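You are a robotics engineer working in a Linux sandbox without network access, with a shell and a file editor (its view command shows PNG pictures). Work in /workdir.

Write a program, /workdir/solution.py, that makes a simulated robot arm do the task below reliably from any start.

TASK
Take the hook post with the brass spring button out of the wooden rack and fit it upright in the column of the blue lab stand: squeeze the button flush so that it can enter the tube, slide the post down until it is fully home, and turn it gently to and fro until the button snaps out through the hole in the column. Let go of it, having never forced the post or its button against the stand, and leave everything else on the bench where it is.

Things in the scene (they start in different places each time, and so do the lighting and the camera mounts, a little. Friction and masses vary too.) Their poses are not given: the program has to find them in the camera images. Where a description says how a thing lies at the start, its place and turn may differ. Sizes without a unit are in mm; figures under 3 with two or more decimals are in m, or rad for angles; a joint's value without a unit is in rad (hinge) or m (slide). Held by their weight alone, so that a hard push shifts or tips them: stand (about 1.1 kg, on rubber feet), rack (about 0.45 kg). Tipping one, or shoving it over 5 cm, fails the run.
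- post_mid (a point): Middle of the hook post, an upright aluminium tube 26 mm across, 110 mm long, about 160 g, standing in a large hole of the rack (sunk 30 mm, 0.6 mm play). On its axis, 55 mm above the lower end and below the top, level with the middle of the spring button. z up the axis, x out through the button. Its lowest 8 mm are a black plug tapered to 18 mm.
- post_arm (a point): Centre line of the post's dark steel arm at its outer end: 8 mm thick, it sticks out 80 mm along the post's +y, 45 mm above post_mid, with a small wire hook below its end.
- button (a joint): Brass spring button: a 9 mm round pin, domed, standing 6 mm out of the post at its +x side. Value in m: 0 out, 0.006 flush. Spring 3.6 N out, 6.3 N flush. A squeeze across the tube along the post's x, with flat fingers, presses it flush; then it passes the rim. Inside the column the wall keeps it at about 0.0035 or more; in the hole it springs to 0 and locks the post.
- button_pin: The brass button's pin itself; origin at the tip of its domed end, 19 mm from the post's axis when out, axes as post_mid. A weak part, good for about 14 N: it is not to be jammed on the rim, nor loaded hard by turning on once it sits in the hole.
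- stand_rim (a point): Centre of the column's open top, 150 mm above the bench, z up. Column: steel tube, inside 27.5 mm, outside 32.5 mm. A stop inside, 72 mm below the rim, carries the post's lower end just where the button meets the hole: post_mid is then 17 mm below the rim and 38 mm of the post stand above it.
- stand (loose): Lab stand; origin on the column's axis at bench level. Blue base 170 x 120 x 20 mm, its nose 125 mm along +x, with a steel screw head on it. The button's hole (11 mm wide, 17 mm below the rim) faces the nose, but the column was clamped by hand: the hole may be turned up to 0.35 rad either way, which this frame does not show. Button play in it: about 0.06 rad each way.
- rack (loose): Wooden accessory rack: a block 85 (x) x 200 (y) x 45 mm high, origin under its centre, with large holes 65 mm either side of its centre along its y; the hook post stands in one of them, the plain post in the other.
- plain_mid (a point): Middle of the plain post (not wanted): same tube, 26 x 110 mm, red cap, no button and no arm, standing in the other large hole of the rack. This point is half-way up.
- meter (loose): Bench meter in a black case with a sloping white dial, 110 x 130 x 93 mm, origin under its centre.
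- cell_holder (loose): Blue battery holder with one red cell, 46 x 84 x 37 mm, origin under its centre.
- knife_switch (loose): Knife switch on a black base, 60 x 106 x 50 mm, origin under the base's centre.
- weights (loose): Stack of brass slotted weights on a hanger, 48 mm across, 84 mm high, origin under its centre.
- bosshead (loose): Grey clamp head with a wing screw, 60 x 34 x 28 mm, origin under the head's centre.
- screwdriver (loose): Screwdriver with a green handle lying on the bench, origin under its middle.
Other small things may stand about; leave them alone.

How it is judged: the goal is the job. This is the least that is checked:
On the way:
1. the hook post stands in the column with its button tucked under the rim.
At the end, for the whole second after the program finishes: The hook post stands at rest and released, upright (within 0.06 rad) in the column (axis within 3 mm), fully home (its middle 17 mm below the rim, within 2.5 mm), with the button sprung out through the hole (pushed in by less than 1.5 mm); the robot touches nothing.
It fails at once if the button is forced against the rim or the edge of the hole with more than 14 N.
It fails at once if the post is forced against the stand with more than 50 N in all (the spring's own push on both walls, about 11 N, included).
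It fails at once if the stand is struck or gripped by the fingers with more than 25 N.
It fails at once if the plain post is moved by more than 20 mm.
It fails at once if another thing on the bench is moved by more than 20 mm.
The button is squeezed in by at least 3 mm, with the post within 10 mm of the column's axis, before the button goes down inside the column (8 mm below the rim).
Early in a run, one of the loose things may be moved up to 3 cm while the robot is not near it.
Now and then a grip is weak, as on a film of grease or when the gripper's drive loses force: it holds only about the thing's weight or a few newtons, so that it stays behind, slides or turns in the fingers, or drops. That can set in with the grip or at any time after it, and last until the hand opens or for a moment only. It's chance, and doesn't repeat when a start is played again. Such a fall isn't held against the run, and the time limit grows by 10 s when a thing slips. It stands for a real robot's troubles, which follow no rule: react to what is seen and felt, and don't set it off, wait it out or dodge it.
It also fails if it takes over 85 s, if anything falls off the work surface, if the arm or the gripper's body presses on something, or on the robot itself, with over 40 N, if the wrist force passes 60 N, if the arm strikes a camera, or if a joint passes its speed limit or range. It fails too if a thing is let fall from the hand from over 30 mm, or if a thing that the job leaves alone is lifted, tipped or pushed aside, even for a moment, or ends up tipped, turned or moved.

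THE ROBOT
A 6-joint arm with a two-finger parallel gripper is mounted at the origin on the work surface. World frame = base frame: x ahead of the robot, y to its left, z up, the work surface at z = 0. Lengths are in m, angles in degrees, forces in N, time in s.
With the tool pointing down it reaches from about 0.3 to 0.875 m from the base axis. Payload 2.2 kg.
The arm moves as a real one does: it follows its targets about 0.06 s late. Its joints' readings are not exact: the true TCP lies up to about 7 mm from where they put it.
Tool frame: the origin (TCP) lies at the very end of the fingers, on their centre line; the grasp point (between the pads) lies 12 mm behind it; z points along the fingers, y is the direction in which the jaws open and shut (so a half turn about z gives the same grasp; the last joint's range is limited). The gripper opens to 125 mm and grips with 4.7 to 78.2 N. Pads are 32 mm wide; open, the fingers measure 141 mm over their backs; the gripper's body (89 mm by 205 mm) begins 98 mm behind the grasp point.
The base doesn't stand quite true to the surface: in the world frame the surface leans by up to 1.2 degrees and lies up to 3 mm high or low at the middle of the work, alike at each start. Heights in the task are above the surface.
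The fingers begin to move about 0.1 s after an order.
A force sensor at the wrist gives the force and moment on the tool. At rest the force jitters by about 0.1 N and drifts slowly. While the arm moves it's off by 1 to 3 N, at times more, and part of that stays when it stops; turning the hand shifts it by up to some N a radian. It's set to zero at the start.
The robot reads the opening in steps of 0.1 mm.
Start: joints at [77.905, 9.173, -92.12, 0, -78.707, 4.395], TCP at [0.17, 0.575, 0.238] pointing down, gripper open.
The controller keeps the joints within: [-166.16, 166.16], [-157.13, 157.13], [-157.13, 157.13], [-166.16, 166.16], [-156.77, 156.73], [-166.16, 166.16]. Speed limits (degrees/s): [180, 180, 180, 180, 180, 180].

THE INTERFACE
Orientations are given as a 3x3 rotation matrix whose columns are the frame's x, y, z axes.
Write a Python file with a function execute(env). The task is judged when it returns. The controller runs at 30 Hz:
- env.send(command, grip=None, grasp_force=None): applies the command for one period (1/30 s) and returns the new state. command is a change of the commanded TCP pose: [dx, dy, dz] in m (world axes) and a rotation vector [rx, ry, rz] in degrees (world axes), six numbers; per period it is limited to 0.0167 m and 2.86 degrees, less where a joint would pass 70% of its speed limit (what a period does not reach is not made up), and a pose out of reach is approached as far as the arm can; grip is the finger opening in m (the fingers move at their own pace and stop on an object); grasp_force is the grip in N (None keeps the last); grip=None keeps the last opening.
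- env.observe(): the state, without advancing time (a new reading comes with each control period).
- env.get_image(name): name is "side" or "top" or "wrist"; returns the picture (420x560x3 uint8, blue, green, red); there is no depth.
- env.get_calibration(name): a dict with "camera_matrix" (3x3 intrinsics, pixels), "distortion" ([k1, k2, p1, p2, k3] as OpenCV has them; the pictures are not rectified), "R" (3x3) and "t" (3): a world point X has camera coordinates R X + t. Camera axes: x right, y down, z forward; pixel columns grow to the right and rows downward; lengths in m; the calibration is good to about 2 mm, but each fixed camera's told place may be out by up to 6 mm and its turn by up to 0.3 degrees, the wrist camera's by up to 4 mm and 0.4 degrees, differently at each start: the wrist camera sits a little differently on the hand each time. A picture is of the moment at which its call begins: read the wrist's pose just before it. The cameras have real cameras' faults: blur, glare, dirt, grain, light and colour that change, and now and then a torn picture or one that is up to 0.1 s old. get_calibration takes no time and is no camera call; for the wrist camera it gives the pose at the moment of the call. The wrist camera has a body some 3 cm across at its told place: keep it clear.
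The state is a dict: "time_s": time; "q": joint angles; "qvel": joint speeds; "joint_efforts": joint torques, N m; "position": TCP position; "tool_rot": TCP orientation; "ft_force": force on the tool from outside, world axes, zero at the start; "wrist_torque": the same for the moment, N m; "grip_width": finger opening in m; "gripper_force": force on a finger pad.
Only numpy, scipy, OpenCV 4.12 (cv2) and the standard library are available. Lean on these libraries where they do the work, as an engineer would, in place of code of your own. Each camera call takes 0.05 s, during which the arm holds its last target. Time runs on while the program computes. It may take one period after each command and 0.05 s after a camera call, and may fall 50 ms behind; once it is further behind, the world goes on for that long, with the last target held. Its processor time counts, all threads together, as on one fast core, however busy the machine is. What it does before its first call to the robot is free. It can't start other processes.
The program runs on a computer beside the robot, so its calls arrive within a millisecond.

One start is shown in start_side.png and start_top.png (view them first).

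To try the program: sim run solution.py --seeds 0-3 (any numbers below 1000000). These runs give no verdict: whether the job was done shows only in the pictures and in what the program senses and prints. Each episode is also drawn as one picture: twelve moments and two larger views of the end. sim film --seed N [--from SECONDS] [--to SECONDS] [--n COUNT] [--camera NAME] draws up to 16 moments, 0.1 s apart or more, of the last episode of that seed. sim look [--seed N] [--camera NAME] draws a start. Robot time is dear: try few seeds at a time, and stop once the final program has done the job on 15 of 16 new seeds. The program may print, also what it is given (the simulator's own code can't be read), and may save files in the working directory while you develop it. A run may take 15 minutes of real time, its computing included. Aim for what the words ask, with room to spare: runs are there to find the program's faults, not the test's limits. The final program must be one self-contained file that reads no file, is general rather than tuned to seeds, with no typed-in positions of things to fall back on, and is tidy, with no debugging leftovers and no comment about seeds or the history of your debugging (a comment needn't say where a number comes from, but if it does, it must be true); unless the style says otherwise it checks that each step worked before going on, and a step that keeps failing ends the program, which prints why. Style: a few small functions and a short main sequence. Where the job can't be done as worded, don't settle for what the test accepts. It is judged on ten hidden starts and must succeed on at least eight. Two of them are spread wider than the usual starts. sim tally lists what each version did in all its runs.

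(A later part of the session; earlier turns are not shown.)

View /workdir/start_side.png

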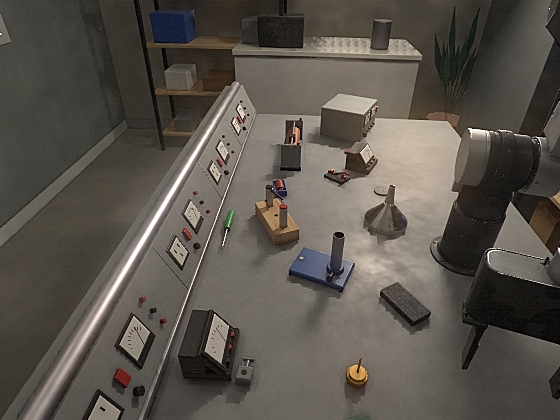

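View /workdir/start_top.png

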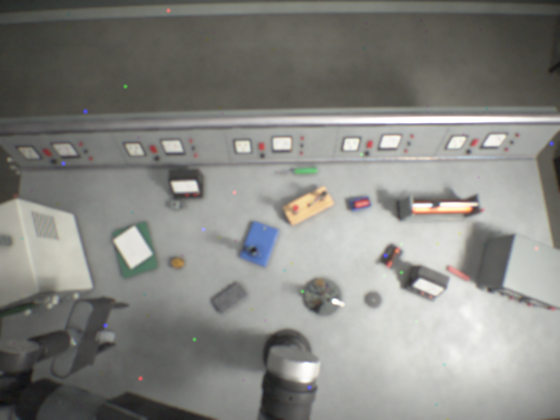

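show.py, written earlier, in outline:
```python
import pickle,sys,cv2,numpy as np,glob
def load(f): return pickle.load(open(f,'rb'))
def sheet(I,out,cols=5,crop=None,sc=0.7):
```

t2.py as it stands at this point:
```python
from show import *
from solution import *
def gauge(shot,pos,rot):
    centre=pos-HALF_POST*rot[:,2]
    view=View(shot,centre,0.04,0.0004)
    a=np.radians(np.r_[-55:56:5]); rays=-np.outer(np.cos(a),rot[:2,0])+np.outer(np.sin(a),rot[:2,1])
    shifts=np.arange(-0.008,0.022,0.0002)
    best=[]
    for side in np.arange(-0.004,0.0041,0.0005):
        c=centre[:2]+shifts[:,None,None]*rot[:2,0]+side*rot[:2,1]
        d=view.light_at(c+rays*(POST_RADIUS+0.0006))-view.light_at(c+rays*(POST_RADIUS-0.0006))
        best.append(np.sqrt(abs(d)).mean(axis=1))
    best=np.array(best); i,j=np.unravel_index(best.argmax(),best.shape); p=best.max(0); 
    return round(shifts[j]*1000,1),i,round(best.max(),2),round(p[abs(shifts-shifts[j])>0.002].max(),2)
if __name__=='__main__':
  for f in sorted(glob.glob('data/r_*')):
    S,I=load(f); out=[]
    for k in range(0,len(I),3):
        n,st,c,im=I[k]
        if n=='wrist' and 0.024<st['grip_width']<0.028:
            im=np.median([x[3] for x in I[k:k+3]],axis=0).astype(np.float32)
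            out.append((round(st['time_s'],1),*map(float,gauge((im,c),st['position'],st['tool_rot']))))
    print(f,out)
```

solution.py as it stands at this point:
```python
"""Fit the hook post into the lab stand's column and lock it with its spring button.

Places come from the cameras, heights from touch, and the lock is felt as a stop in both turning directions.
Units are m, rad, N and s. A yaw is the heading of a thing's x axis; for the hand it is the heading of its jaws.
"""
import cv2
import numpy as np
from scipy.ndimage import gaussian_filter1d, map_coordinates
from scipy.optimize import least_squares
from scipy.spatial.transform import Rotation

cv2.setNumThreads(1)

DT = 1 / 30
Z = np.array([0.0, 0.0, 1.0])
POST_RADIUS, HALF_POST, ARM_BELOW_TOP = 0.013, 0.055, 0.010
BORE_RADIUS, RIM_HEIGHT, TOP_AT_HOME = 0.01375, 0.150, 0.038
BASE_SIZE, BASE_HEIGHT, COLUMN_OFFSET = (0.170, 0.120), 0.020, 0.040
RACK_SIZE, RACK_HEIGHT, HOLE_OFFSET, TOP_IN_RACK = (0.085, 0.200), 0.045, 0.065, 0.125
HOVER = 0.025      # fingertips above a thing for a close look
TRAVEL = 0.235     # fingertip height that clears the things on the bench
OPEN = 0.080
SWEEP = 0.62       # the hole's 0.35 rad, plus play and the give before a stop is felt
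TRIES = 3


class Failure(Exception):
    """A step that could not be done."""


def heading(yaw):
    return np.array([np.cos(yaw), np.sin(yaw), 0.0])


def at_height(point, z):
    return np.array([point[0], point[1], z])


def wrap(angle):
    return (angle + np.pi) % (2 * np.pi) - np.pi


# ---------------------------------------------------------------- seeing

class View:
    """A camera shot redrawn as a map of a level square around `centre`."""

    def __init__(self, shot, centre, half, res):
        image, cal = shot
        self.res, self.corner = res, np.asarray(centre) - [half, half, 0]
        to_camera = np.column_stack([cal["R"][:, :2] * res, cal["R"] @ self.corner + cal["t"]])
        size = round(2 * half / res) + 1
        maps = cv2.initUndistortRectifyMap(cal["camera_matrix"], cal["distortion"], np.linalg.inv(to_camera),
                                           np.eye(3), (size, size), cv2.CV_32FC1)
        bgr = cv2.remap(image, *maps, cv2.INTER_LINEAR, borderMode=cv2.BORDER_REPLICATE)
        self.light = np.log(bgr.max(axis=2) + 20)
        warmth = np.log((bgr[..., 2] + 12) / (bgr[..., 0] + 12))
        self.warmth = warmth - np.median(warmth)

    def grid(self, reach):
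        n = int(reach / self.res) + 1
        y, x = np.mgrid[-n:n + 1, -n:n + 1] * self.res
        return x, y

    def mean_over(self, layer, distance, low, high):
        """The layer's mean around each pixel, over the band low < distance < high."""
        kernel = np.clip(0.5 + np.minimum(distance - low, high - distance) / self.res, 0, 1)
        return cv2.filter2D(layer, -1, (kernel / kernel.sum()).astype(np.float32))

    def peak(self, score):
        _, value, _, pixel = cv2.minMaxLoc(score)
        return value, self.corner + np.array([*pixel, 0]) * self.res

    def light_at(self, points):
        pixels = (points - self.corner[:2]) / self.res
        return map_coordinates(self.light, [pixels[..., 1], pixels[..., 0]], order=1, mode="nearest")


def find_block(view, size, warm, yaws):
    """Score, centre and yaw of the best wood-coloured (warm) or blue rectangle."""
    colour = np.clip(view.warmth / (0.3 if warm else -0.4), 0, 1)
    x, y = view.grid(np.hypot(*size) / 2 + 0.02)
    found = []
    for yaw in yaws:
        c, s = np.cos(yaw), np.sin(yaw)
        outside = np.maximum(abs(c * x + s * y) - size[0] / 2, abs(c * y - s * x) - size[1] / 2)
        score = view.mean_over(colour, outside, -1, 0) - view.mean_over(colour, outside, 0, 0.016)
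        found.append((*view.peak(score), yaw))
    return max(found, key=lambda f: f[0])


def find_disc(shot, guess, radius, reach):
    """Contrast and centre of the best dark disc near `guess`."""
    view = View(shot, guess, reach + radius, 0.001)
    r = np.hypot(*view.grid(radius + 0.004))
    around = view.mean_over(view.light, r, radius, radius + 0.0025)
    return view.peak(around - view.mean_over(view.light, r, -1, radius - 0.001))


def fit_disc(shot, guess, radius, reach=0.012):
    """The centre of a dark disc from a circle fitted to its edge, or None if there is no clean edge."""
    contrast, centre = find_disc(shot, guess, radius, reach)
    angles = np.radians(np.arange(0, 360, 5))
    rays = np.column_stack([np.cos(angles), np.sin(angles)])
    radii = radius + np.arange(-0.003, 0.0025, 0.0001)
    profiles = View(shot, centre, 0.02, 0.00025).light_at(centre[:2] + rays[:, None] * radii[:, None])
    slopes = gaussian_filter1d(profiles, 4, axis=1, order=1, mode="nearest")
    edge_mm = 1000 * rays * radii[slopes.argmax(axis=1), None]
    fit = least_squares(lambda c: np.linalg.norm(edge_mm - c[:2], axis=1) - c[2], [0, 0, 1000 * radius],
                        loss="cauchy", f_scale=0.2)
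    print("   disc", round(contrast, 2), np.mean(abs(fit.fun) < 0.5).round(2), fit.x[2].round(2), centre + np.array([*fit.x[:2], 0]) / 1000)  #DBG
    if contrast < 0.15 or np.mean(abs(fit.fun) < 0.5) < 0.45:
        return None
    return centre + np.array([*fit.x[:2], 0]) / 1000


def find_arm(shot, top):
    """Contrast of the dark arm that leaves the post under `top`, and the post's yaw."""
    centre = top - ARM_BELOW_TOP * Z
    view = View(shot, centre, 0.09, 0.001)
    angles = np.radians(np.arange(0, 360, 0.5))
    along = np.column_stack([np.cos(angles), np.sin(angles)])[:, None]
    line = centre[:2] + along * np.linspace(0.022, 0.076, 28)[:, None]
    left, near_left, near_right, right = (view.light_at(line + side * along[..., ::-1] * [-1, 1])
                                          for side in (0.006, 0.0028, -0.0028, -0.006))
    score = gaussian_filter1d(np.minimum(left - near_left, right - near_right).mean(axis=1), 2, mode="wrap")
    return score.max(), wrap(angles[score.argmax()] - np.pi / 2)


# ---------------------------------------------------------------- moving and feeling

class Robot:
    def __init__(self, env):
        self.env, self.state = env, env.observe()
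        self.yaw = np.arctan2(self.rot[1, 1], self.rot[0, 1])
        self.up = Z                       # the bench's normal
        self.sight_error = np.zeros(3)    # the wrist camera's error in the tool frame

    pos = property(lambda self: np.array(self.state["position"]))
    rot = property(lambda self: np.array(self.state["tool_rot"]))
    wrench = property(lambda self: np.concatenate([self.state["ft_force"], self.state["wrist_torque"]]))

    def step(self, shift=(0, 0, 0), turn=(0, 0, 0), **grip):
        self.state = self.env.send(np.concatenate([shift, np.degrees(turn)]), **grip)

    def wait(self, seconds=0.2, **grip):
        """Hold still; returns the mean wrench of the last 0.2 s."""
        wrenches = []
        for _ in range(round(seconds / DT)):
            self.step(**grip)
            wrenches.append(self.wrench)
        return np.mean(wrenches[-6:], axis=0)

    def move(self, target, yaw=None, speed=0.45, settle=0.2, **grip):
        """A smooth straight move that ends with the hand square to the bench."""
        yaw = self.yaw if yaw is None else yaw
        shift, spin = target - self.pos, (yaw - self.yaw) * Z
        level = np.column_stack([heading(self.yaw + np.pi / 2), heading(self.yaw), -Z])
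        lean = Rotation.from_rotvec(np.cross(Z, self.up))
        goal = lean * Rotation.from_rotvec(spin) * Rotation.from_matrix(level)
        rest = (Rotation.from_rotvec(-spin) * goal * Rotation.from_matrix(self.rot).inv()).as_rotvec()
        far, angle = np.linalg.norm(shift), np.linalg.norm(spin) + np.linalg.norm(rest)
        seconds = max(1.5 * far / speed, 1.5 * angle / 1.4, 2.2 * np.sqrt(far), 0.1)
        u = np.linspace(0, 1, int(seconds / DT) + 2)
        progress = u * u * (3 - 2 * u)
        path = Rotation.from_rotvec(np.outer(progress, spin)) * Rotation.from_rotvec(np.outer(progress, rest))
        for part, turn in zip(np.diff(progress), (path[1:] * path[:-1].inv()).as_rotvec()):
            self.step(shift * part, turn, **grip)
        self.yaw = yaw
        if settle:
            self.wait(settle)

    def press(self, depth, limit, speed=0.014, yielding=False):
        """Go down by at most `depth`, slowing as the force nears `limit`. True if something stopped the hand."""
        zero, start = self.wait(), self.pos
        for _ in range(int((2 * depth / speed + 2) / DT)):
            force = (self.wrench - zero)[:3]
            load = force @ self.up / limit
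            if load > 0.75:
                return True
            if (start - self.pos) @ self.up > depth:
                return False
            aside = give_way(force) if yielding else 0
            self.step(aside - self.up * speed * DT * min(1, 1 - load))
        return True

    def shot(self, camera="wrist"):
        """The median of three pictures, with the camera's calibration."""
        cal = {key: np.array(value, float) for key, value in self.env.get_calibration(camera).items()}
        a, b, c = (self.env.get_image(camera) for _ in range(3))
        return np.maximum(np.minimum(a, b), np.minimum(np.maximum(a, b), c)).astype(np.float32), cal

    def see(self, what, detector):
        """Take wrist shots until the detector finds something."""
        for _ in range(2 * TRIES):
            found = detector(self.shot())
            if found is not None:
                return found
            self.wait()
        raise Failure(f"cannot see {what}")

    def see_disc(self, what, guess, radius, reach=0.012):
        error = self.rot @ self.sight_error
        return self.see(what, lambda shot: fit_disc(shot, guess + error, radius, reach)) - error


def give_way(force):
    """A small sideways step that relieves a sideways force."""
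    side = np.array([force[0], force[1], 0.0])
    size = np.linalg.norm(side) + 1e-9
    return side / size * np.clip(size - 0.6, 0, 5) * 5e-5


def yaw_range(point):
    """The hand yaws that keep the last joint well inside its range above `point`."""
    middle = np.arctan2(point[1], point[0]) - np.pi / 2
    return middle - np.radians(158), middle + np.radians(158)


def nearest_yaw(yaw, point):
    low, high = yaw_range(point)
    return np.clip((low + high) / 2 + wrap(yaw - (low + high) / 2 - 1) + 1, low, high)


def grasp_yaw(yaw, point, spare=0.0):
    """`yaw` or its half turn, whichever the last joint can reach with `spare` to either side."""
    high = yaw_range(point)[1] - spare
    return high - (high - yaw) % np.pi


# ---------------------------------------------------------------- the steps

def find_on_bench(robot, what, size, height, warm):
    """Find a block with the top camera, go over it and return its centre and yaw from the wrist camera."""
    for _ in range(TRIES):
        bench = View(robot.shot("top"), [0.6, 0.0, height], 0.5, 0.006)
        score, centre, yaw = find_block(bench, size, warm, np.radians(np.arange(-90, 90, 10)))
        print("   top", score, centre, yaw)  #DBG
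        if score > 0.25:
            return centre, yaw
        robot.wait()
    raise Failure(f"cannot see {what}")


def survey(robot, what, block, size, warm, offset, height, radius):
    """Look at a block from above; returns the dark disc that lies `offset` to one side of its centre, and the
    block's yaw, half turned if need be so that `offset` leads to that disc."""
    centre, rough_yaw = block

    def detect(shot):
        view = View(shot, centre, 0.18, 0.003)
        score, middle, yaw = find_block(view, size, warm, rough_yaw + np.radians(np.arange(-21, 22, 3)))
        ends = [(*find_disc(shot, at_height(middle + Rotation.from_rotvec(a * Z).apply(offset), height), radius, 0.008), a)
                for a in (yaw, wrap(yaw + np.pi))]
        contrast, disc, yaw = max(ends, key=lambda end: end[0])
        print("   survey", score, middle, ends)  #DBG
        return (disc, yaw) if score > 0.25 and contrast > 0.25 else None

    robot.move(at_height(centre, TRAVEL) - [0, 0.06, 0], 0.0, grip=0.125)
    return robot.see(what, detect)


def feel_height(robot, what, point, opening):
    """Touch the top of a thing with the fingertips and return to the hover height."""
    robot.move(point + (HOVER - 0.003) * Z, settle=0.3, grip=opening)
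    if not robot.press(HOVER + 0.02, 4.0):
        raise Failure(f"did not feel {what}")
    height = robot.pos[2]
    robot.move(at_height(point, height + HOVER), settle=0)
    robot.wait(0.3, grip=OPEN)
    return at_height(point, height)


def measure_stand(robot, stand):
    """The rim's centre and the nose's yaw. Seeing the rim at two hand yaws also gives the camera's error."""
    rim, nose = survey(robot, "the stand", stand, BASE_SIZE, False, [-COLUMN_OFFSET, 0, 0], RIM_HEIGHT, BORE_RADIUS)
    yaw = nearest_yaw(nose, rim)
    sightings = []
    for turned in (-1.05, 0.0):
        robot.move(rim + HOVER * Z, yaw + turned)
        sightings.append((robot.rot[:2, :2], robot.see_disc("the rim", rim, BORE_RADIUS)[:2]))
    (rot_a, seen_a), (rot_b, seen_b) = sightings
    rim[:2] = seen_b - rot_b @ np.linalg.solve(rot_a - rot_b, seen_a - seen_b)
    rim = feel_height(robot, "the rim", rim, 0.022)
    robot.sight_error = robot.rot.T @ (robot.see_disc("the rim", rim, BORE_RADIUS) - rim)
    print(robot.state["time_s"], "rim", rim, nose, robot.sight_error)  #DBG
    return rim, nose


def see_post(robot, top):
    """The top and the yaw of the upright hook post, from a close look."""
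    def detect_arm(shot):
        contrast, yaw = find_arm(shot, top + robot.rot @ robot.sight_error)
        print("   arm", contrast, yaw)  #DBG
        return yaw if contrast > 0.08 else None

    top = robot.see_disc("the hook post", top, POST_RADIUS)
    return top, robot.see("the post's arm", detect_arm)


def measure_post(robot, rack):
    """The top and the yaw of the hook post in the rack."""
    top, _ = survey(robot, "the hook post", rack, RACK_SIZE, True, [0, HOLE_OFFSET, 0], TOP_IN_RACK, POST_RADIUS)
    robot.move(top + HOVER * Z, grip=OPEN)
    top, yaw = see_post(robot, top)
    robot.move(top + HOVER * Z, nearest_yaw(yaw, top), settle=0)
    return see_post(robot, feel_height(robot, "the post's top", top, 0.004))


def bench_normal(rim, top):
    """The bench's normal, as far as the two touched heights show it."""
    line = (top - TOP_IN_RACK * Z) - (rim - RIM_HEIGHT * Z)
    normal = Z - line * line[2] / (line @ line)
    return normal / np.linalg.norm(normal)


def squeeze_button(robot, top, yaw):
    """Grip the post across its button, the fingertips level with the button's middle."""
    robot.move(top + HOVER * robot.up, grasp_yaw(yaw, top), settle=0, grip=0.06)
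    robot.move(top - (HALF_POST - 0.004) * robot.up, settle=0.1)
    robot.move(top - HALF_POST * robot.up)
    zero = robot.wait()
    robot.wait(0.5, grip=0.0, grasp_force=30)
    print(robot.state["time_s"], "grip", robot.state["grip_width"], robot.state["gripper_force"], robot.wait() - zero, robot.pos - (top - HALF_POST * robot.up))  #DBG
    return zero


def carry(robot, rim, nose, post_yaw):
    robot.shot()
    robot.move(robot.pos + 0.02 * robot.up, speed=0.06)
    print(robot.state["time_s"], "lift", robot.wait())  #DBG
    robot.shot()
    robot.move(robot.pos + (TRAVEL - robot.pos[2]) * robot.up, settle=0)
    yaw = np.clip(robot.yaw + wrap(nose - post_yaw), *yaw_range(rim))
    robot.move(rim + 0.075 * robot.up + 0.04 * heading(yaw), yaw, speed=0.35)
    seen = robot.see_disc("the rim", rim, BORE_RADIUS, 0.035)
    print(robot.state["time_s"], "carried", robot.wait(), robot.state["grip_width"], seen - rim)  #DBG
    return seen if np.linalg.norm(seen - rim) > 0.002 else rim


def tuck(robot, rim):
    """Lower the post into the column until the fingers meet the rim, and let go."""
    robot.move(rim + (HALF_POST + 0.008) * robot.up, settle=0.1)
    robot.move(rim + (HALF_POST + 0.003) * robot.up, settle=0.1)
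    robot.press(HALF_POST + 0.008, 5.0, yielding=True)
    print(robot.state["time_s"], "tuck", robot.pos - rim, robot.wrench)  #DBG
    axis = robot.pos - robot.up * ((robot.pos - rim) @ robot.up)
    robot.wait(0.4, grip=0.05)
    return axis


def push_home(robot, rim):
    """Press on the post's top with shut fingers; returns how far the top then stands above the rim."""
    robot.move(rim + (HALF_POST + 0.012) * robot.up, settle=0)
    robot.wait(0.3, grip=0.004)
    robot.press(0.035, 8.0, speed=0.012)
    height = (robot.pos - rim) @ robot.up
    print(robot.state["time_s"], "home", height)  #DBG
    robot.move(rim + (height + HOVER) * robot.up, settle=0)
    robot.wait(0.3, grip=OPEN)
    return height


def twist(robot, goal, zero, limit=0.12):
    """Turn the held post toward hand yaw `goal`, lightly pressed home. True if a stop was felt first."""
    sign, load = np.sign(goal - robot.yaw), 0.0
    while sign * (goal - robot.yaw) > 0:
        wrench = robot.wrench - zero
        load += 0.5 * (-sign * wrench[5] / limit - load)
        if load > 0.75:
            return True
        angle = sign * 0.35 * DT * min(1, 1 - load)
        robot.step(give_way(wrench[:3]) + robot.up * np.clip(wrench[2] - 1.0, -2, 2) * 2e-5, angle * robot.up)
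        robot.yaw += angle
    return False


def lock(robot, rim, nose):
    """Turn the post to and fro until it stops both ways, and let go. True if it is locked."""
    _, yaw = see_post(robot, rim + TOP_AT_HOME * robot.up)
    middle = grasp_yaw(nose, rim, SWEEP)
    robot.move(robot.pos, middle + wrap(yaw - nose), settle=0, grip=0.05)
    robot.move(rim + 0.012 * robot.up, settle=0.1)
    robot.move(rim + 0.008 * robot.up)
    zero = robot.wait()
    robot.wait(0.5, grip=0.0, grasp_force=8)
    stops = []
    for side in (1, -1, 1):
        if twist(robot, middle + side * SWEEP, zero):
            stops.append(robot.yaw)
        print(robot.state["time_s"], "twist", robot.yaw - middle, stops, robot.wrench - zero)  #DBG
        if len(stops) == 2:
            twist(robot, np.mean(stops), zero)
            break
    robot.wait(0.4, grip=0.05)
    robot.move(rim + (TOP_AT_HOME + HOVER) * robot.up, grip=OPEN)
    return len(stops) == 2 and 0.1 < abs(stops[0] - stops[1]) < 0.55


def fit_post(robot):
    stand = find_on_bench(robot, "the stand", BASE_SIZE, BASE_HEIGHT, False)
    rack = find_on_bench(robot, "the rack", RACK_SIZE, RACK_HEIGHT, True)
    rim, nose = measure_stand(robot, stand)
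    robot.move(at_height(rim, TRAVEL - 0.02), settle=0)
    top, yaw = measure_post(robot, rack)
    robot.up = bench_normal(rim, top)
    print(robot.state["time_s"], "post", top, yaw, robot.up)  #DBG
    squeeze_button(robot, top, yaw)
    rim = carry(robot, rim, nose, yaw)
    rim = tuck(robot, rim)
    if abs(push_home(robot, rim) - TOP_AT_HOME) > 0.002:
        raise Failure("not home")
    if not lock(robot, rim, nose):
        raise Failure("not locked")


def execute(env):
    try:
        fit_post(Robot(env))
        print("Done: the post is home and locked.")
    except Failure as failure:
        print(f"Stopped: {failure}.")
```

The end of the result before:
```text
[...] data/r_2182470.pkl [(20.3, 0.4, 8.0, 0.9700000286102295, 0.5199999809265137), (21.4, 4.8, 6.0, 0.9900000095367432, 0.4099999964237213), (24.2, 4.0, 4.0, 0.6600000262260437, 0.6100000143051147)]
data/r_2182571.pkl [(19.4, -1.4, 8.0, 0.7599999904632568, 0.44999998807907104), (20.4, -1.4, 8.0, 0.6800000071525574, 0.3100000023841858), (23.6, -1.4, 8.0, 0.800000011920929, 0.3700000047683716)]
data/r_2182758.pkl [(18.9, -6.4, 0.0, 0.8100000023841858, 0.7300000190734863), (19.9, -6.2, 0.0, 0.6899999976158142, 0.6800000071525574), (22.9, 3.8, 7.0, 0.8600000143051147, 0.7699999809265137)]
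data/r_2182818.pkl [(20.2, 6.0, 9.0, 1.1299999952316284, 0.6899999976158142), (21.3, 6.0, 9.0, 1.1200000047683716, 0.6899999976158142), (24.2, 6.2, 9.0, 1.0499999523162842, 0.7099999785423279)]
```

```bash
cd /workdir; python3 - <<'E'
s=open('solution.py').read()
head=s[:s.index('# ---------------------------------------------------------------- moving and feeling')]
head=head.replace('''    view = View(shot, guess, reach + radius, 0.001)
    r = np.hypot(*view.grid(radius + 0.004))
    around = view.mean_over(view.light, r, radius, radius + 0.0025)
    return view.peak(around - view.mean_over(view.light, r, -1, radius - 0.001))
''','''    view = View(shot, guess, reach + 0.018, 0.001)
    r = np.hypot(*view.grid(radius + 0.004))
    contrast = view.mean_over(view.light, r, radius, radius + 0.0025) - view.mean_over(view.light, r, -1, radius - 0.001)
    return view.peak(np.pad(contrast[18:-18, 18:-18], 18, constant_values=-9))
''').replace('SWEEP = 0.62 ','SWEEP = 0.65 ')
head+='''def cap_offset(shot, centre, rot):
    """Where the held post's cap appears along the tool's x, from `centre`. It changes if the post slides or tilts."""
    angles = np.radians(np.arange(-55, 56, 5))
    rays = np.column_stack([-np.cos(angles), np.sin(angles)]) @ rot[:2, :2].T
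    shifts = np.stack(np.meshgrid(np.arange(-0.005, 0.022, 0.0002), np.arange(-0.003, 0.0031, 0.0005)), -1).reshape(-1, 2)
    centres = centre[:2] + (shifts @ rot[:2, :2].T)[:, None]
    view = View(shot, centre, 0.04, 0.0004)
    edge = view.light_at(centres + rays * (POST_RADIUS + 0.0006)) - view.light_at(centres + rays * (POST_RADIUS - 0.0006))
    return shifts[(abs(edge) / (abs(edge) + 0.15)).mean(axis=1).argmax(), 0]


'''
tail='''# ---------------------------------------------------------------- moving and feeling

class Robot:
    def __init__(self, env):
        self.env, self.state = env, env.observe()
        self.aim, self.aim_rot = self.pos, Rotation.from_matrix(self.rot)    # the commanded pose
        self.yaw = np.arctan2(self.rot[1, 1], self.rot[0, 1])
        self.up = Z                       # the bench's normal
        self.sight_error = np.zeros(3)    # the wrist camera's error in the tool frame

    pos = property(lambda self: np.array(self.state["position"]))
    rot = property(lambda self: np.array(self.state["tool_rot"]))
    wrench = property(lambda self: np.concatenate([self.state["ft_force"], self.state["wrist_torque"]]))
    holding = property(lambda self: 0.02 < self.state["grip_width"] < 0.035)

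    def step(self, shift=(0, 0, 0), turn=(0, 0, 0), **grip):
        self.state = self.env.send(np.concatenate([shift, np.degrees(turn)]), **grip)
        self.aim, self.aim_rot = self.aim + shift, Rotation.from_rotvec(turn) * self.aim_rot

    def wait(self, seconds=0.2, **grip):
        """Hold still; returns the mean wrench of the last 0.2 s."""
        wrenches = []
        for _ in range(round(seconds / DT)):
            self.step(**grip)
            wrenches.append(self.wrench)
        return np.mean(wrenches[-6:], axis=0)

    def move(self, target, yaw=None, speed=0.45, settle=0.2, **grip):
        """A smooth straight move that ends with the hand square to the bench."""
        yaw = self.yaw if yaw is None else yaw
        shift, spin = target - self.aim, (yaw - self.yaw) * Z
        level = Rotation.from_matrix(np.column_stack([heading(yaw + np.pi / 2), heading(yaw), -Z]))
        goal = Rotation.from_rotvec(np.cross(Z, self.up)) * level
        rest = (Rotation.from_rotvec(-spin) * goal * self.aim_rot.inv()).as_rotvec()
        far, angle = np.linalg.norm(shift), np.linalg.norm(spin) + np.linalg.norm(rest)
        seconds = max(1.57 * far / speed, 1.57 * angle / 1.4, 0.3 + 1.9 * np.sqrt(far))
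        progress = (1 - np.cos(np.linspace(0, np.pi, int(seconds / DT) + 2))) / 2
        path = Rotation.from_rotvec(np.outer(progress, spin)) * Rotation.from_rotvec(np.outer(progress, rest))
        for part, turn in zip(np.diff(progress), (path[1:] * path[:-1].inv()).as_rotvec()):
            self.step(shift * part, turn, **grip)
        self.yaw = yaw
        if settle:
            self.wait(settle)

    def place(self, target, yaw=None, **options):
        """Move, then servo away what the arm's sag and friction have left."""
        self.move(target, yaw, **options)
        for _ in range(10):
            self.step(0.15 * (target - self.pos))
        self.aim = target

    def press(self, depth, limit, speed=0.014, yielding=False):
        """Go down by at most `depth`, slowing as the force nears `limit`. True if something stopped the hand."""
        zero, start, stalled = self.wait(), self.pos, 0
        for _ in range(int((2 * depth / speed + 2) / DT)):
            force = (self.wrench - zero)[:3]
            load = force @ self.up / limit
            stalled = stalled + 1 if load > 0.7 else 0
            if stalled > 4:
                break
            if (start - self.pos) @ self.up > depth:
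                return False
            aside = give_way(force) if yielding else 0
            self.step(aside - self.up * speed * DT * np.clip(1 - load, -1, 1))
        return True

    def shot(self, camera="wrist"):
        """The median of three pictures, with the camera's calibration."""
        cal = {key: np.array(value, float) for key, value in self.env.get_calibration(camera).items()}
        a, b, c = (self.env.get_image(camera) for _ in range(3))
        return np.maximum(np.minimum(a, b), np.minimum(np.maximum(a, b), c)).astype(np.float32), cal

    def see(self, what, detector, camera="wrist"):
        """Take shots until the detector finds something."""
        for _ in range(TRIES):
            found = detector(self.shot(camera))
            if found is not None:
                return found
            self.wait(0.3)
        raise Failure(f"cannot see {what}")

    def see_disc(self, what, guess, radius, reach=0.02):
        error = self.rot @ self.sight_error
        return self.see(what, lambda shot: fit_disc(shot, guess + error, radius, reach)) - error

    def see_cap(self):
        return cap_offset(self.shot(), self.pos + self.rot @ (self.sight_error - HALF_POST * Z), self.rot)


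def give_way(force):
    """A small sideways step that relieves a sideways force."""
    side = np.array([force[0], force[1], 0.0])
    size = np.linalg.norm(side) + 1e-9
    return side / size * np.clip(size - 0.6, 0, 5) * 5e-5


def yaw_range(point):
    """The hand yaws that keep the last joint well inside its range above `point`."""
    middle = np.arctan2(point[1], point[0]) - np.pi / 2
    return middle - np.radians(158), middle + np.radians(158)


def grasp_yaw(yaw, point, spare=0.0):
    """`yaw` or its half turn, whichever the last joint can reach with `spare` to either side."""
    high = yaw_range(point)[1] - spare
    return high - (high - yaw) % np.pi


def retry(step, *args):
    """Repeat a step that fails; its last failure ends the program."""
    for _ in range(TRIES - 1):
        try:
            return step(*args)
        except Failure as failure:
            print(f"Trying again: {failure}.")
    return step(*args)


# ---------------------------------------------------------------- measuring

def see_block(robot, what, size, height, warm, near=None):
    """Centre and yaw of the stand's base or the rack: by the top camera, or by the wrist camera if `near` is known."""
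    def detect(shot):
        view = View(shot, [0.6, 0.0, height], 0.5, 0.006) if near is None else View(shot, near[0], 0.18, 0.003)
        yaws = np.radians(np.arange(-90, 90, 10)) if near is None else near[1] + np.radians(np.arange(-24, 25, 3))
        score, centre, yaw = find_block(view, size, warm, yaws)
        print("   block", round(score, 2), centre, round(yaw, 2))  #DBG
        return (centre, yaw) if score > 0.25 else None

    return robot.see(what, detect, "top" if near is None else "wrist")


def rise(robot):
    if robot.pos[2] < TRAVEL - 0.03:
        robot.move(at_height(robot.pos, TRAVEL - 0.02), settle=0)


def look_down_on(robot, point):
    """Put the wrist camera above `point`, with the fingers wide open and out of the picture."""
    rise(robot)
    robot.move(at_height(point, TRAVEL) - [0, 0.06, 0], 0.0, grip=0.125)


def feel_height(robot, what, point, opening, clearance=HOVER):
    """Touch the top of a thing with the fingertips, then hover above it with the fingers open."""
    robot.move(point + clearance * robot.up, settle=0.1, grip=opening)
    if not robot.press(clearance + 0.02, 3.5):
        robot.move(point + HOVER * robot.up)
        raise Failure(f"did not feel {what}")
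    point = at_height(point, robot.pos[2])
    robot.move(point + HOVER * robot.up, grip=OPEN)
    return point


def measure_stand(robot, stand):
    """The rim's centre and the nose's yaw. Seeing the rim at two hand yaws also gives the wrist camera's error."""
    robot.sight_error = np.zeros(3)
    look_down_on(robot, stand[0])
    centre, nose = see_block(robot, "the stand", BASE_SIZE, BASE_HEIGHT, False, stand)
    shot = robot.shot()
    (_, rim), nose = max(((find_disc(shot, at_height(centre - COLUMN_OFFSET * heading(yaw), RIM_HEIGHT), BORE_RADIUS, 0.015), yaw)
                          for yaw in (nose, wrap(nose + np.pi))), key=lambda end: end[0][0])
    rots, seen = [], []
    for yaw in (0.0, -1.0, 0.0):
        robot.move(rim + HOVER * Z, yaw)
        rots.append(robot.rot[:2, :2])
        seen.append(robot.see_disc("the rim", rim, BORE_RADIUS, 0.035)[:2])
    if np.linalg.norm(seen[2] - seen[0]) > 0.003:
        raise Failure("the stand moved")
    rim[:2] = seen[2] - rots[2] @ np.linalg.solve(rots[1] - rots[2], seen[1] - seen[2])
    rim = feel_height(robot, "the rim", rim, 0.022)
    robot.sight_error = robot.rot.T @ (robot.see_disc("the rim", rim, BORE_RADIUS) - rim)
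    print(robot.state["time_s"], "rim", rim, nose, robot.sight_error)  #DBG
    if np.linalg.norm(robot.sight_error) > 0.009:
        raise Failure("the views of the rim disagree")
    return rim, nose


def see_post(robot, top):
    """The top and the yaw of the upright hook post, from a close look."""
    def detect_arm(shot):
        contrast, yaw = find_arm(shot, top + robot.rot @ robot.sight_error)
        print("   arm", contrast, yaw)  #DBG
        return yaw if contrast > 0.1 else None

    top = robot.see_disc("the hook post", top, POST_RADIUS, 0.012)
    return top, robot.see("the post's arm", detect_arm)


def measure_post(robot, rack):
    """The top and the yaw of the hook post in the rack."""
    def detect(shot):
        holes = [at_height(centre + side * HOLE_OFFSET * heading(yaw + np.pi / 2), TOP_IN_RACK) for side in (-1, 1)]
        caps = [find_disc(shot, hole, POST_RADIUS, 0.008) for hole in holes]
        posts = [(contrast, *find_arm(shot, top), top) for contrast, top in caps]
        print("   posts", posts)  #DBG
        cap, arm, post_yaw, top = max(posts, key=lambda post: post[0] + post[1])
        return (top, post_yaw) if cap > 0.2 and arm > 0.05 else None

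    look_down_on(robot, rack[0])
    centre, yaw = see_block(robot, "the rack", RACK_SIZE, RACK_HEIGHT, True, rack)
    top, yaw = robot.see("the hook post", detect)
    robot.move(top + HOVER * Z, np.clip(yaw, -1.0, yaw_range(top)[1]), grip=OPEN)
    top, _ = see_post(robot, top)
    return see_post(robot, feel_height(robot, "the post's top", top, 0.004))


def bench_normal(rim, top):
    """The bench's normal, as far as the two touched heights show it."""
    line = (top - TOP_IN_RACK * Z) - (rim - RIM_HEIGHT * Z)
    normal = Z - line * line[2] / (line @ line)
    return normal / np.linalg.norm(normal)


# ---------------------------------------------------------------- doing

def squeeze_button(robot, middle, yaw):
    """Grip the post across its button, the fingertips level with the button's middle."""
    robot.move(middle + (HALF_POST + HOVER) * robot.up, grasp_yaw(yaw, middle), settle=0, grip=0.05)
    robot.place(middle - 0.0005 * robot.up)
    zero = robot.wait(0.1)  #DBG
    robot.wait(0.5, grip=0.0, grasp_force=30)
    print(robot.state["time_s"], "grip", robot.state["grip_width"], robot.state["gripper_force"], robot.wrench - zero, robot.pos - middle)  #DBG


def take(robot, top):
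    """Grip the post in the rack and begin to lift it. Returns its yaw less the hand's, and the look of the grip."""
    top, yaw = see_post(robot, top)
    squeeze_button(robot, top - HALF_POST * robot.up, yaw)
    cap = robot.see_cap()
    robot.move(robot.aim + 0.018 * robot.up, speed=0.05)
    slip = robot.see_cap() - cap
    print(robot.state["time_s"], "lift", cap, slip, robot.state["grip_width"], robot.state["gripper_force"])  #DBG
    if abs(slip) > 0.0009 or not 0.024 < robot.state["grip_width"] < 0.0268 or robot.state["gripper_force"] < 20:
        robot.press(0.018, 3.5)
        robot.wait(0.3, grip=OPEN)
        robot.move(top + HOVER * robot.up)
        raise Failure("the post slipped in the fingers")
    return yaw - robot.yaw, cap


def carry(robot, rim, yaw):
    """Bring the post beside the column, high enough even if it has slid, and look at the rim again."""
    robot.move(robot.aim + (rim[2] + 2 * HALF_POST - robot.aim[2]) * robot.up, settle=0)
    yaw = np.clip(yaw, *yaw_range(rim))
    robot.move(rim + 2 * HALF_POST * robot.up + 0.045 * heading(yaw) - 0.025 * heading(yaw + np.pi / 2), yaw, speed=0.35)
    seen = robot.see_disc("the rim", rim, BORE_RADIUS, 0.035)
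    print(robot.state["time_s"], "carried", robot.wrench, robot.state["grip_width"], robot.state["gripper_force"], seen - rim)  #DBG
    return seen if np.linalg.norm(seen - rim) > 0.003 else rim


def lower(robot, rim):
    """Lower the held post until something stops it. Returns the fingertips' height above the rim."""
    robot.press((robot.pos - rim) @ robot.up + 0.004, 5.0, yielding=True)
    print(robot.state["time_s"], "lower", robot.pos - rim, robot.wrench)  #DBG
    return (robot.pos - rim) @ robot.up


def insert(robot, rim, cap):
    """Feed the post into the column and let go. True if the fingers took the button right down to the rim."""
    slip = robot.see_cap() - cap
    print("   slip", slip)  #DBG
    start = HALF_POST + 0.006 if abs(slip) < 0.0009 else 2 * HALF_POST
    robot.move(rim + (start + 0.01) * robot.up, settle=0)
    robot.place(rim + start * robot.up)
    height = lower(robot, rim)
    if not robot.holding or height > 0.045:
        raise Failure("the post did not enter the column")
    robot.wait(0.4, grip=0.05)
    return height < 0.0015


def push_home(robot, rim):
    """Press on the post's top with shut fingers. True if it is then home."""
    robot.move(rim + (HALF_POST + 0.012) * robot.up, settle=0)
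    robot.wait(0.2, grip=0.004)
    robot.press(0.035, 7.0, speed=0.012)
    height = (robot.pos - rim) @ robot.up
    print(robot.state["time_s"], "home", height)  #DBG
    robot.move(rim + (height + HOVER) * robot.up, grip=OPEN)
    return abs(height - TOP_AT_HOME) < 0.002


def seat(robot, rim, tucked):
    """Get the post fully home, squeezing the button again for as long as it rests on the rim."""
    for _ in range(TRIES):
        if tucked and push_home(robot, rim):
            return
        print("Trying again: the button is not under the rim.")
        robot.move(rim + (HALF_POST + 0.015) * robot.up, settle=0, grip=OPEN)
        robot.wait(0.3, grip=0.004)
        top, yaw = see_post(robot, feel_height(robot, "the post's top", rim + HALF_POST * robot.up, 0.004, 0.012))
        button = top[2] - HALF_POST - rim[2]
        print(robot.state["time_s"], "button", button)  #DBG
        tucked = button < 0.001
        if not tucked:
            squeeze_button(robot, rim + button * robot.up, yaw)
            tucked = lower(robot, rim) < 0.0015
            robot.wait(0.4, grip=0.05)
    raise Failure("the post will not go home")


def twist(robot, goal, zero, limit=0.11):
    """Turn the held post toward hand yaw `goal`, lightly pressed home. True if a stop was felt first."""
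    sign, load = np.sign(goal - robot.yaw), 0.0
    while sign * (goal - robot.yaw) > 0:
        wrench = robot.wrench - zero
        load += 0.5 * (-sign * wrench[5] / limit - load)
        if load > 0.7:
            return True
        angle = sign * 0.35 * DT * min(1, 1 - load)
        robot.step(give_way(wrench[:3]) + robot.up * np.clip(wrench[2] - 1.0, -2, 2) * 2e-5, angle * robot.up)
        robot.yaw += angle
    return False


def lock(robot, rim, nose):
    """Turn the post to and fro until it stops both ways, which shows that the button is out, and let go."""
    _, yaw = see_post(robot, rim + TOP_AT_HOME * robot.up)
    middle = grasp_yaw(nose, rim, SWEEP + 0.05)
    robot.move(robot.aim, middle + wrap(yaw - nose), settle=0, grip=0.05)
    robot.place(rim + 0.008 * robot.up)
    zero = robot.wait()
    robot.wait(0.4, grip=0.0, grasp_force=8)
    locked = False
    for side in (1, -1):
        if twist(robot, middle + side * SWEEP, zero):
            stop = robot.yaw
            locked = twist(robot, stop - side * 0.6, zero) and abs(robot.yaw - stop) > 0.12
            print(robot.state["time_s"], "stops", stop - middle, robot.yaw - middle)  #DBG
            twist(robot, (stop + robot.yaw) / 2, zero)
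            break
    robot.wait(0.4, grip=0.05)
    robot.move(rim + (TOP_AT_HOME + HOVER) * robot.up, grip=OPEN)
    if not locked:
        raise Failure("the button did not snap out")


def fit_post(robot):
    stand = see_block(robot, "the stand", BASE_SIZE, BASE_HEIGHT, False)
    rack = see_block(robot, "the rack", RACK_SIZE, RACK_HEIGHT, True)
    rim, nose = retry(measure_stand, robot, stand)
    top, yaw = retry(measure_post, robot, rack)
    robot.up = bench_normal(rim, top)
    print(robot.state["time_s"], "post", top, yaw, robot.up)  #DBG
    held_yaw, cap = retry(take, robot, top)
    rim = carry(robot, rim, nose - held_yaw)
    seat(robot, rim, insert(robot, rim, cap))
    retry(lock, robot, rim, nose)


def execute(env):
    try:
        fit_post(Robot(env))
        print("Done: the post is home and locked.")
    except Failure as failure:
        print(f"Stopped: {failure}.")
'''
open('solution.py','w').write(head+tail)
E
cat > t2.py <<'E'
from show import *
from solution import *
E_={'2180173':(-.0018,-.003),'2182470':(-0.0011,0.0002),'2182571':(-0.0028,0.0009),'2182758':(0.0008,0.0002),'2182818':(0.0036,-0.0007)}
for f in sorted(glob.glob('data/r_*')):
    S,I=load(f); out=[]
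    for k in range(0,len(I),3):
        n,st,c,im=I[k]
        if n=='wrist' and 0.024<st['grip_width']<0.028:
            im=np.median([x[3] for x in I[k:k+3]],axis=0).astype(np.float32); R=st['tool_rot']
            out.append((round(st['time_s'],1),round(1000*float(cap_offset((im,c),st['position']+R@np.r_[E_[f[7:14]],-0.055],R)),1)))
    print(f,out)
E
python3 t2.py; cat solution.py devend.py logwrap.py > dev.py; sim run dev.py --seeds 2-3;  sim run dev.py --seeds 6-9
```

```text
data/r_2180173.pkl [(29.4, 1.0), (31.2, 1.0), (35.4, 1.2), (36.2, 1.2), (42.3, 1.2), (53.5, 13.0), (55.0, 12.8), (58.1, 13.0), (61.1, 12.8)]
data/r_2182470.pkl [(20.3, 1.6), (21.4, 5.8), (24.2, 5.2)]
data/r_2182571.pkl [(19.4, 1.4), (20.4, 1.2), (23.6, 1.4)]
data/r_2182758.pkl [(18.9, 3.0), (19.9, 3.0), (22.9, 3.0)]
data/r_2182818.pkl [(20.2, 2.4), (21.3, 2.4), (24.2, 2.6)]
seed 2: ran (50.62 s)
  peaks (forces smoothed over 0.04 s; joint_speed as a share of its limit): {'wrist_N': 6.86, 'joint_speed': 0.44}
  printed:
       block 0.67 [0.664 0.226 0.02 ] -0.17
       block 0.58 [ 0.604 -0.158  0.045] -0.17
       block 0.8 [0.673 0.235 0.02 ] -0.17
       disc 0.63 1.0 13.17 [0.6352 0.2398 0.15  ]
       disc 1.28 1.0 13.2 [0.6333 0.2405 0.15  ]
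       disc 0.58 1.0 13.38 [0.6348 0.2396 0.15  ]
       disc 1.45 0.99 13.25 [0.6351 0.2387 0.1467]
    11.15 rim [0.6348 0.2414 0.1467] -0.17453292519943295 [-0.0027  0.0003 -0.    ]
       block 0.77 [ 0.601 -0.158  0.045] -0.17
       posts [(0.38594627380371094, np.float32(0.17885922), np.float64(-0.21816615649929094), array([ 0.5917, -0.221 ,  0.125 ])), (0.024019718170166016, np.float32(0.01928634), np.float64(3.12413936106985), array([ 0.6043, -0.102 ,  0.125 ]))]
       disc 0.42 0.57 12.64 [ 0.5906 -0.2196  0.125 ]
       arm 0.36675033 -0.22689280275926293
       disc 0.41 0.67 12.49 [ 0.591  -0.2229  0.1154]
       arm 0.44862372 -0.24434609527920603
    19.8 post [ 0.5913 -0.2201  0.1154] -0.24434609527920603 [-0.0013 -0.0137  0.9999]
       disc 0.42 0.53 12.94 [ 0.5907 -0.2225  0.1154]
       arm 0.48754537 -0.26179938779914913
    22.8333 grip 0.02548 29.79794745480376 [-0.7418  0.3775  1.3546  0.1526  0.1826  0.0052] [-0.0002  0.0002 -0.0005]
    23.75 lift -0.0008000000000000073 0.0 0.02548 29.784737690888505
       disc 0.69 1.0 13.54 [0.6351 0.2383 0.1467]
    27.2 carried [ 0.0747 -0.1602 -2.0759  0.0079  0.027   0.0052] 0.02548 29.784576017932523 [ 0.0005 -0.0003  0.    ]
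       slip -0.00019999999999999966
    34.5667 lower [ 0.001   0.0032 -0.0004] [-1.8822 -0.4403  4.5906 -0.1736  0.6702  0.0059]
    39.1 home 0.03777923895265737
       disc 0.58 0.62 13.06 [0.6345 0.241  0.1847]
       arm 0.15266249 -0.21816615649929094
    45.2333 stops 0.4198828755676721 0.031861654742018936
    END 47.1667
    Done: the post is home and locked.
    log data/r_2185458.pkl
seed 3: ran (50.9 s, 0.08 s of it while the program computed)
  peaks (forces smoothed over 0.04 s; joint_speed as a share of its limit): {'wrist_N': 6.57, 'joint_speed': 0.44}
  printed:
       block 0.76 [ 0.646 -0.194  0.02 ] -0.17
       block 0.51 [0.586 0.232 0.045] 0.35
       block 0.77 [ 0.661 -0.197  0.02 ] -0.12
       disc 2.16 0.97 12.88 [ 0.6265 -0.192   0.15  ]
       disc 2.14 1.0 12.93 [ 0.6288 -0.192   0.15  ]
       disc 2.16 0.99 12.88 [ 0.6264 -0.192   0.15  ]
       disc 2.24 1.0 13.44 [ 0.627  -0.195   0.1405]
    12.7167 rim [ 0.6276 -0.1942  0.1405] -0.12217304763960306 [-0.0008 -0.0007 -0.    ]
       block 0.8 [0.577 0.232 0.045] 0.4
       posts [(0.9905838966369629, np.float32(0.8237395), np.float64(0.30543261909900776), array([0.6054, 0.1732, 0.125 ])), (0.08313703536987305, np.float32(-0.006822974), np.float64(0.2967059728390362), array([0.5556, 0.2838, 0.125 ]))]
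       disc 0.93 0.83 12.31 [0.6058 0.172  0.125 ]
       arm 1.0374106 0.2879793265790642
       disc 0.75 0.81 12.72 [0.6065 0.171  0.1209]
       arm 1.2062789 0.2617993877991496
    20.8667 post [0.6069 0.1719 0.1209] 0.2617993877991496 [ 0.0008 -0.0146  0.9999]
       disc 0.92 0.81 12.48 [0.6069 0.1717 0.1209]
       arm 1.1724874 0.2705260340591211
    23.8667 grip 0.02548 29.994558151192905 [-0.1545  0.1924  0.5297  0.0059  0.0197  0.0152] [-0.0002 -0.0001 -0.0006]
    24.7833 lift -0.000400000000000008 0.0 0.02548 29.986993194415845
       disc 2.21 0.99 13.3 [ 0.6268 -0.1953  0.1405]
    28.0667 carried [ 0.0955 -0.1326 -1.5711 -0.0237  0.0094  0.0113] 0.02548 29.987181768246955 [-0.0001 -0.0004  0.    ]
       slip 0.0007999999999999986
    35.2 lower [ 0.0003  0.0004 -0.0005] [-1.5284  1.0492  5.2952  0.359   0.577  -0.0078]
    39.8 home 0.037847679067340385
       disc 0.57 0.82 12.65 [ 0.6284 -0.1949  0.1785]
       arm 0.66006374 -0.18325957145940475
    45.3667 stops 0.2106331714376346 -0.196462570358982
    END 47.3667
    Done: the post is home and locked.
    log data/r_2185419.pkl
seed 2 drawn, picture: /workdir/pics/film_8_2.png
seed 3 drawn, picture: /workdir/pics/film_8_3.png
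2 run
seed 6: ran (49.18 s, 0.06 s of it while the program computed)
  peaks (forces smoothed over 0.04 s; joint_speed as a share of its limit): {'wrist_N': 6.79, 'joint_speed': 0.44}
  printed:
       block 0.69 [0.556 0.16  0.02 ] 0.17
       block 0.6 [ 0.622 -0.116  0.045] 0.35
       block 0.77 [0.553 0.166 0.02 ] 0.17
       disc 1.31 0.99 13.42 [0.5424 0.1556 0.15  ]
       disc 1.68 1.0 13.4 [0.5416 0.1553 0.15  ]
       disc 1.3 1.0 13.41 [0.5424 0.1555 0.15  ]
       disc 1.77 1.0 13.48 [0.5428 0.1543 0.1471]
    11.25 rim [0.5419 0.1562 0.1471] 0.17453292519943295 [-0.0019  0.001   0.    ]
       block 0.81 [ 0.625 -0.113  0.045] 0.35
       posts [(0.0766153335571289, np.float32(0.071440674), np.float64(0.3665191429188095), array([ 0.6442, -0.1661,  0.125 ])), (0.7129359245300293, np.float32(0.7155333), np.float64(-0.03490658503988664), array([ 0.6058, -0.0549,  0.125 ]))]
       disc 0.55 0.76 12.11 [ 0.6072 -0.0518  0.125 ]
       arm 0.7926666 -0.02617993877991509
       disc 0.63 0.69 12.45 [ 0.6082 -0.0541  0.1177]
       arm 0.9371082 -0.061086523819801286
    19.7667 post [ 0.6072 -0.0522  0.1177] -0.061086523819801286 [ 0.0061 -0.0195  0.9998]
       disc 0.61 0.75 12.53 [ 0.6078 -0.0541  0.1177]
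       arm 0.8092314 -0.06981317007977328
    22.8 grip 0.02548 29.761323312559398 [-0.4532  0.4301  1.9352  0.1415  0.1879 -0.0157] [-0.      0.0001 -0.0004]
    23.7167 lift -0.000400000000000008 0.0 0.02548 29.74609788514499
       disc 0.97 1.0 13.58 [0.5425 0.1544 0.1471]
    26.3333 carried [-0.2848  0.7274 -1.5761  0.0099  0.0278 -0.0021] 0.02548 29.747841956741468 [-0.0007 -0.      0.    ]
       slip -0.00019999999999999966
    33.5333 lower [ 0.0002  0.0017 -0.0004] [-1.584  -0.0263  4.9923 -0.0705  0.4923 -0.0005]
    38.1667 home 0.037747651983350526
       disc 0.39 0.61 13.34 [0.5433 0.1567 0.1851]
       arm 0.36827523 0.27925268031909267
    43.7333 stops 0.3919257990727649 0.007305663808505003
    END 45.6667
    Done: the post is home and locked.
    log data/r_2186368.pkl
seed 7: ran (32.27 s, 0.11 s of it while the program computed)
  peaks (forces smoothed over 0.04 s; joint_speed as a share of its limit): {'wrist_N': 5.83, 'joint_speed': 0.44}
  printed:
       block 0.78 [ 0.556 -0.134  0.02 ] -0.17
       block 0.53 [0.574 0.232 0.045] -0.17
       block 0.77 [ 0.541 -0.137  0.02 ] -0.17
       disc 1.42 0.97 13.15 [ 0.5045 -0.1308  0.15  ]
       disc 2.0 1.0 13.07 [ 0.506  -0.1299  0.15  ]
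       disc 1.43 0.97 13.1 [ 0.5045 -0.1307  0.15  ]
       disc 1.4 0.97 13.51 [ 0.5049 -0.133   0.1435]
    12.15 rim [ 0.506  -0.1317  0.1435] -0.17453292519943295 [-0.0013 -0.0011 -0.    ]
       block 0.81 [0.571 0.232 0.045] -0.07
       posts [(0.5020508766174316, np.float32(0.61798704), np.float64(-0.13089969389957457), array([0.5665, 0.1682, 0.125 ])), (0.02292156219482422, np.float32(0.014583518), np.float64(2.9583330821303884), array([0.5675, 0.3048, 0.125 ]))]
       disc 0.49 0.68 13.05 [0.5664 0.1697 0.125 ]
       arm 0.57706195 -0.13089969389957457
       disc 0.43 0.71 13.35 [0.5675 0.1687 0.1215]
       arm 0.7530764 -0.15707963267948966
    20.2333 post [0.5688 0.1698 0.1215] -0.15707963267948966 [-0.0019 -0.0093  1.    ]
       disc 0.42 0.64 13.05 [0.5669 0.1682 0.1215]
       arm 0.7850177 -0.17453292519943275
    23.2333 grip 0.02548 29.95537483817543 [-0.2255  0.2483  1.462   0.048   0.0762  0.0039] [-0.0002  0.0005 -0.0005]
    24.15 lift -0.000400000000000008 0.0 0.02548 29.943949802936913
       disc 2.18 0.97 13.23 [ 0.5046 -0.1336  0.1435]
    27.1 carried [-0.0796 -0.556  -1.3026 -0.0583  0.0114  0.0129] 0.02548 29.943808447419542 [-0.0001 -0.0009  0.    ]
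       slip 0.0003999999999999993
    30.8667 lower [ 0.0007 -0.      0.0457] [ 0.2049  2.6869  2.9589  0.8822 -0.1359  0.0175]
    Stopped: the post did not enter the column.
    log data/r_2186035.pkl
seed 8: ran (31.37 s)
  peaks (forces smoothed over 0.04 s; joint_speed as a share of its limit): {'wrist_N': 5.87, 'joint_speed': 0.44}
  printed:
       block 0.72 [0.508 0.172 0.02 ] 0.17
       block 0.62 [ 0.532 -0.158  0.045] 0.17
       block 0.8 [0.517 0.181 0.02 ] 0.23
       disc 1.41 0.97 13.33 [0.4796 0.1687 0.15  ]
       disc 2.04 0.96 13.24 [0.4793 0.1705 0.15  ]
       disc 1.4 0.99 13.34 [0.4796 0.1686 0.15  ]
       disc 2.21 0.99 13.29 [0.4797 0.168  0.1483]
    10.7167 rim [0.4812 0.1699 0.1483] 0.22689280275926282 [-0.0019 -0.0015 -0.    ]
       block 0.85 [ 0.535 -0.152  0.045] 0.12
       posts [(0.6591968536376953, np.float32(0.7763794), np.float64(-0.1658062789394612), array([ 0.5429, -0.2155,  0.125 ])), (-0.011690139770507812, np.float32(0.09176146), np.float64(-2.9670597283903604), array([ 0.5191, -0.0885,  0.125 ]))]
       disc 0.73 0.82 11.96 [ 0.5432 -0.2157  0.125 ]
       arm 1.0801646 -0.14835298641951766
       disc 0.7 0.62 13.2 [ 0.5443 -0.2166  0.1162]
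       arm 1.2020824 -0.17453292519943275
    19.2 post [ 0.546  -0.215   0.1162] -0.17453292519943275 [ 0.003  -0.0181  0.9998]
       disc 0.69 0.78 12.47 [ 0.544  -0.2182  0.1162]
       arm 1.3163108 -0.17453292519943275
    22.2333 grip 0.026831999999999998 4.976733401399542 [ 0.9863 -0.3677  0.4668 -0.0835 -0.296   0.0174] [ 0.0004  0.0001 -0.0005]
    23.15 lift -0.00020000000000000833 0.0 0.02548 30.06623562144796
       disc 1.97 0.96 13.2 [0.4804 0.168  0.1483]
    26.3333 carried [ 0.309   0.41   -1.9056  0.0239  0.0333  0.0043] 0.02548 30.067686135507756 [0.0002 0.0003 0.    ]
       slip -0.0003999999999999993
    30.0667 lower [0.0006 0.0002 0.0462] [-0.6281  2.692   2.2733  0.7869  0.3107  0.0255]
    Stopped: the post did not enter the column.
    log data/r_2186094.pkl
seed 9: ran (52.92 s)
  peaks (forces smoothed over 0.04 s; joint_speed as a share of its limit): {'wrist_N': 6.69, 'joint_speed': 0.45}
  printed:
       block 0.8 [ 0.604 -0.2    0.02 ] -0.35
       block 0.41 [0.622 0.064 0.045] 0.35
       block 0.81 [ 0.616 -0.194  0.02 ] -0.3
       disc 0.95 1.0 13.06 [ 0.5811 -0.182   0.15  ]
       disc 1.14 1.0 13.1 [ 0.5828 -0.1839  0.15  ]
       disc 0.95 1.0 13.11 [ 0.581  -0.1821  0.15  ]
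       disc 1.69 1.0 13.42 [ 0.5816 -0.1849  0.1415]
    12.55 rim [ 0.5803 -0.1847  0.1415] -0.296705972839036 [-0.0002  0.0013  0.    ]
       block 0.82 [0.601 0.052 0.045] 0.3
       posts [(0.6887354850769043, np.float32(0.35978156), np.float64(0.7592182246175332), array([ 0.622 , -0.0092,  0.125 ])), (0.05409812927246094, np.float32(0.14756231), np.float64(-2.9496064358704164), array([0.59  , 0.1192, 0.125 ]))]
       disc 0.75 0.76 11.99 [ 0.6201 -0.011   0.125 ]
       arm 0.5992629 0.7330382858376185
       disc 0.83 0.71 12.14 [ 0.6217 -0.0117  0.118 ]
       arm 0.61023295 0.8028514559173918
    20.6667 post [ 0.6206 -0.0125  0.118 ] 0.8028514559173918 [-0.0019 -0.0082  1.    ]
       disc 0.93 0.82 12.23 [ 0.6217 -0.0116  0.118 ]
       arm 0.60584474 0.7941248096574198
    23.6667 grip 0.02548 29.872278590173664 [-0.0944 -0.0894  0.8861 -0.0965  0.1075  0.0076] [-0.0002  0.     -0.0005]
    24.5833 lift -0.00020000000000000833 0.0 0.02548 29.859938090980904
       disc 1.47 1.0 13.39 [ 0.5817 -0.1855  0.1415]
    27.2667 carried [-0.1936 -0.5743 -1.6447 -0.0421  0.0341 -0.0065] 0.02548 29.863185229532974 [ 0.0002 -0.0002  0.    ]
       slip 0.0015999999999999973
    37.8667 lower [ 0.0001 -0.0005 -0.0004] [-2.046   0.5664  4.7686  0.2277  0.6609 -0.0014]
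    42.3333 home 0.03787455873961388
       disc 0.5 0.64 13.08 [ 0.583  -0.1841  0.1795]
       arm 0.2958673 -0.04363323129985819
    47.5 stops 0.3839584651741591 -0.01702739339120679
    END 49.4667
    Done: the post is home and locked.
    log data/r_2186436.pkl
seed 6 drawn, picture: /workdir/pics/film_12_6.png
seed 7 drawn, picture: /workdir/pics/film_12_7.png
seed 8 drawn, picture: /workdir/pics/film_12_8.png
seed 9 drawn, picture: /workdir/pics/film_12_9.png
4 run
```

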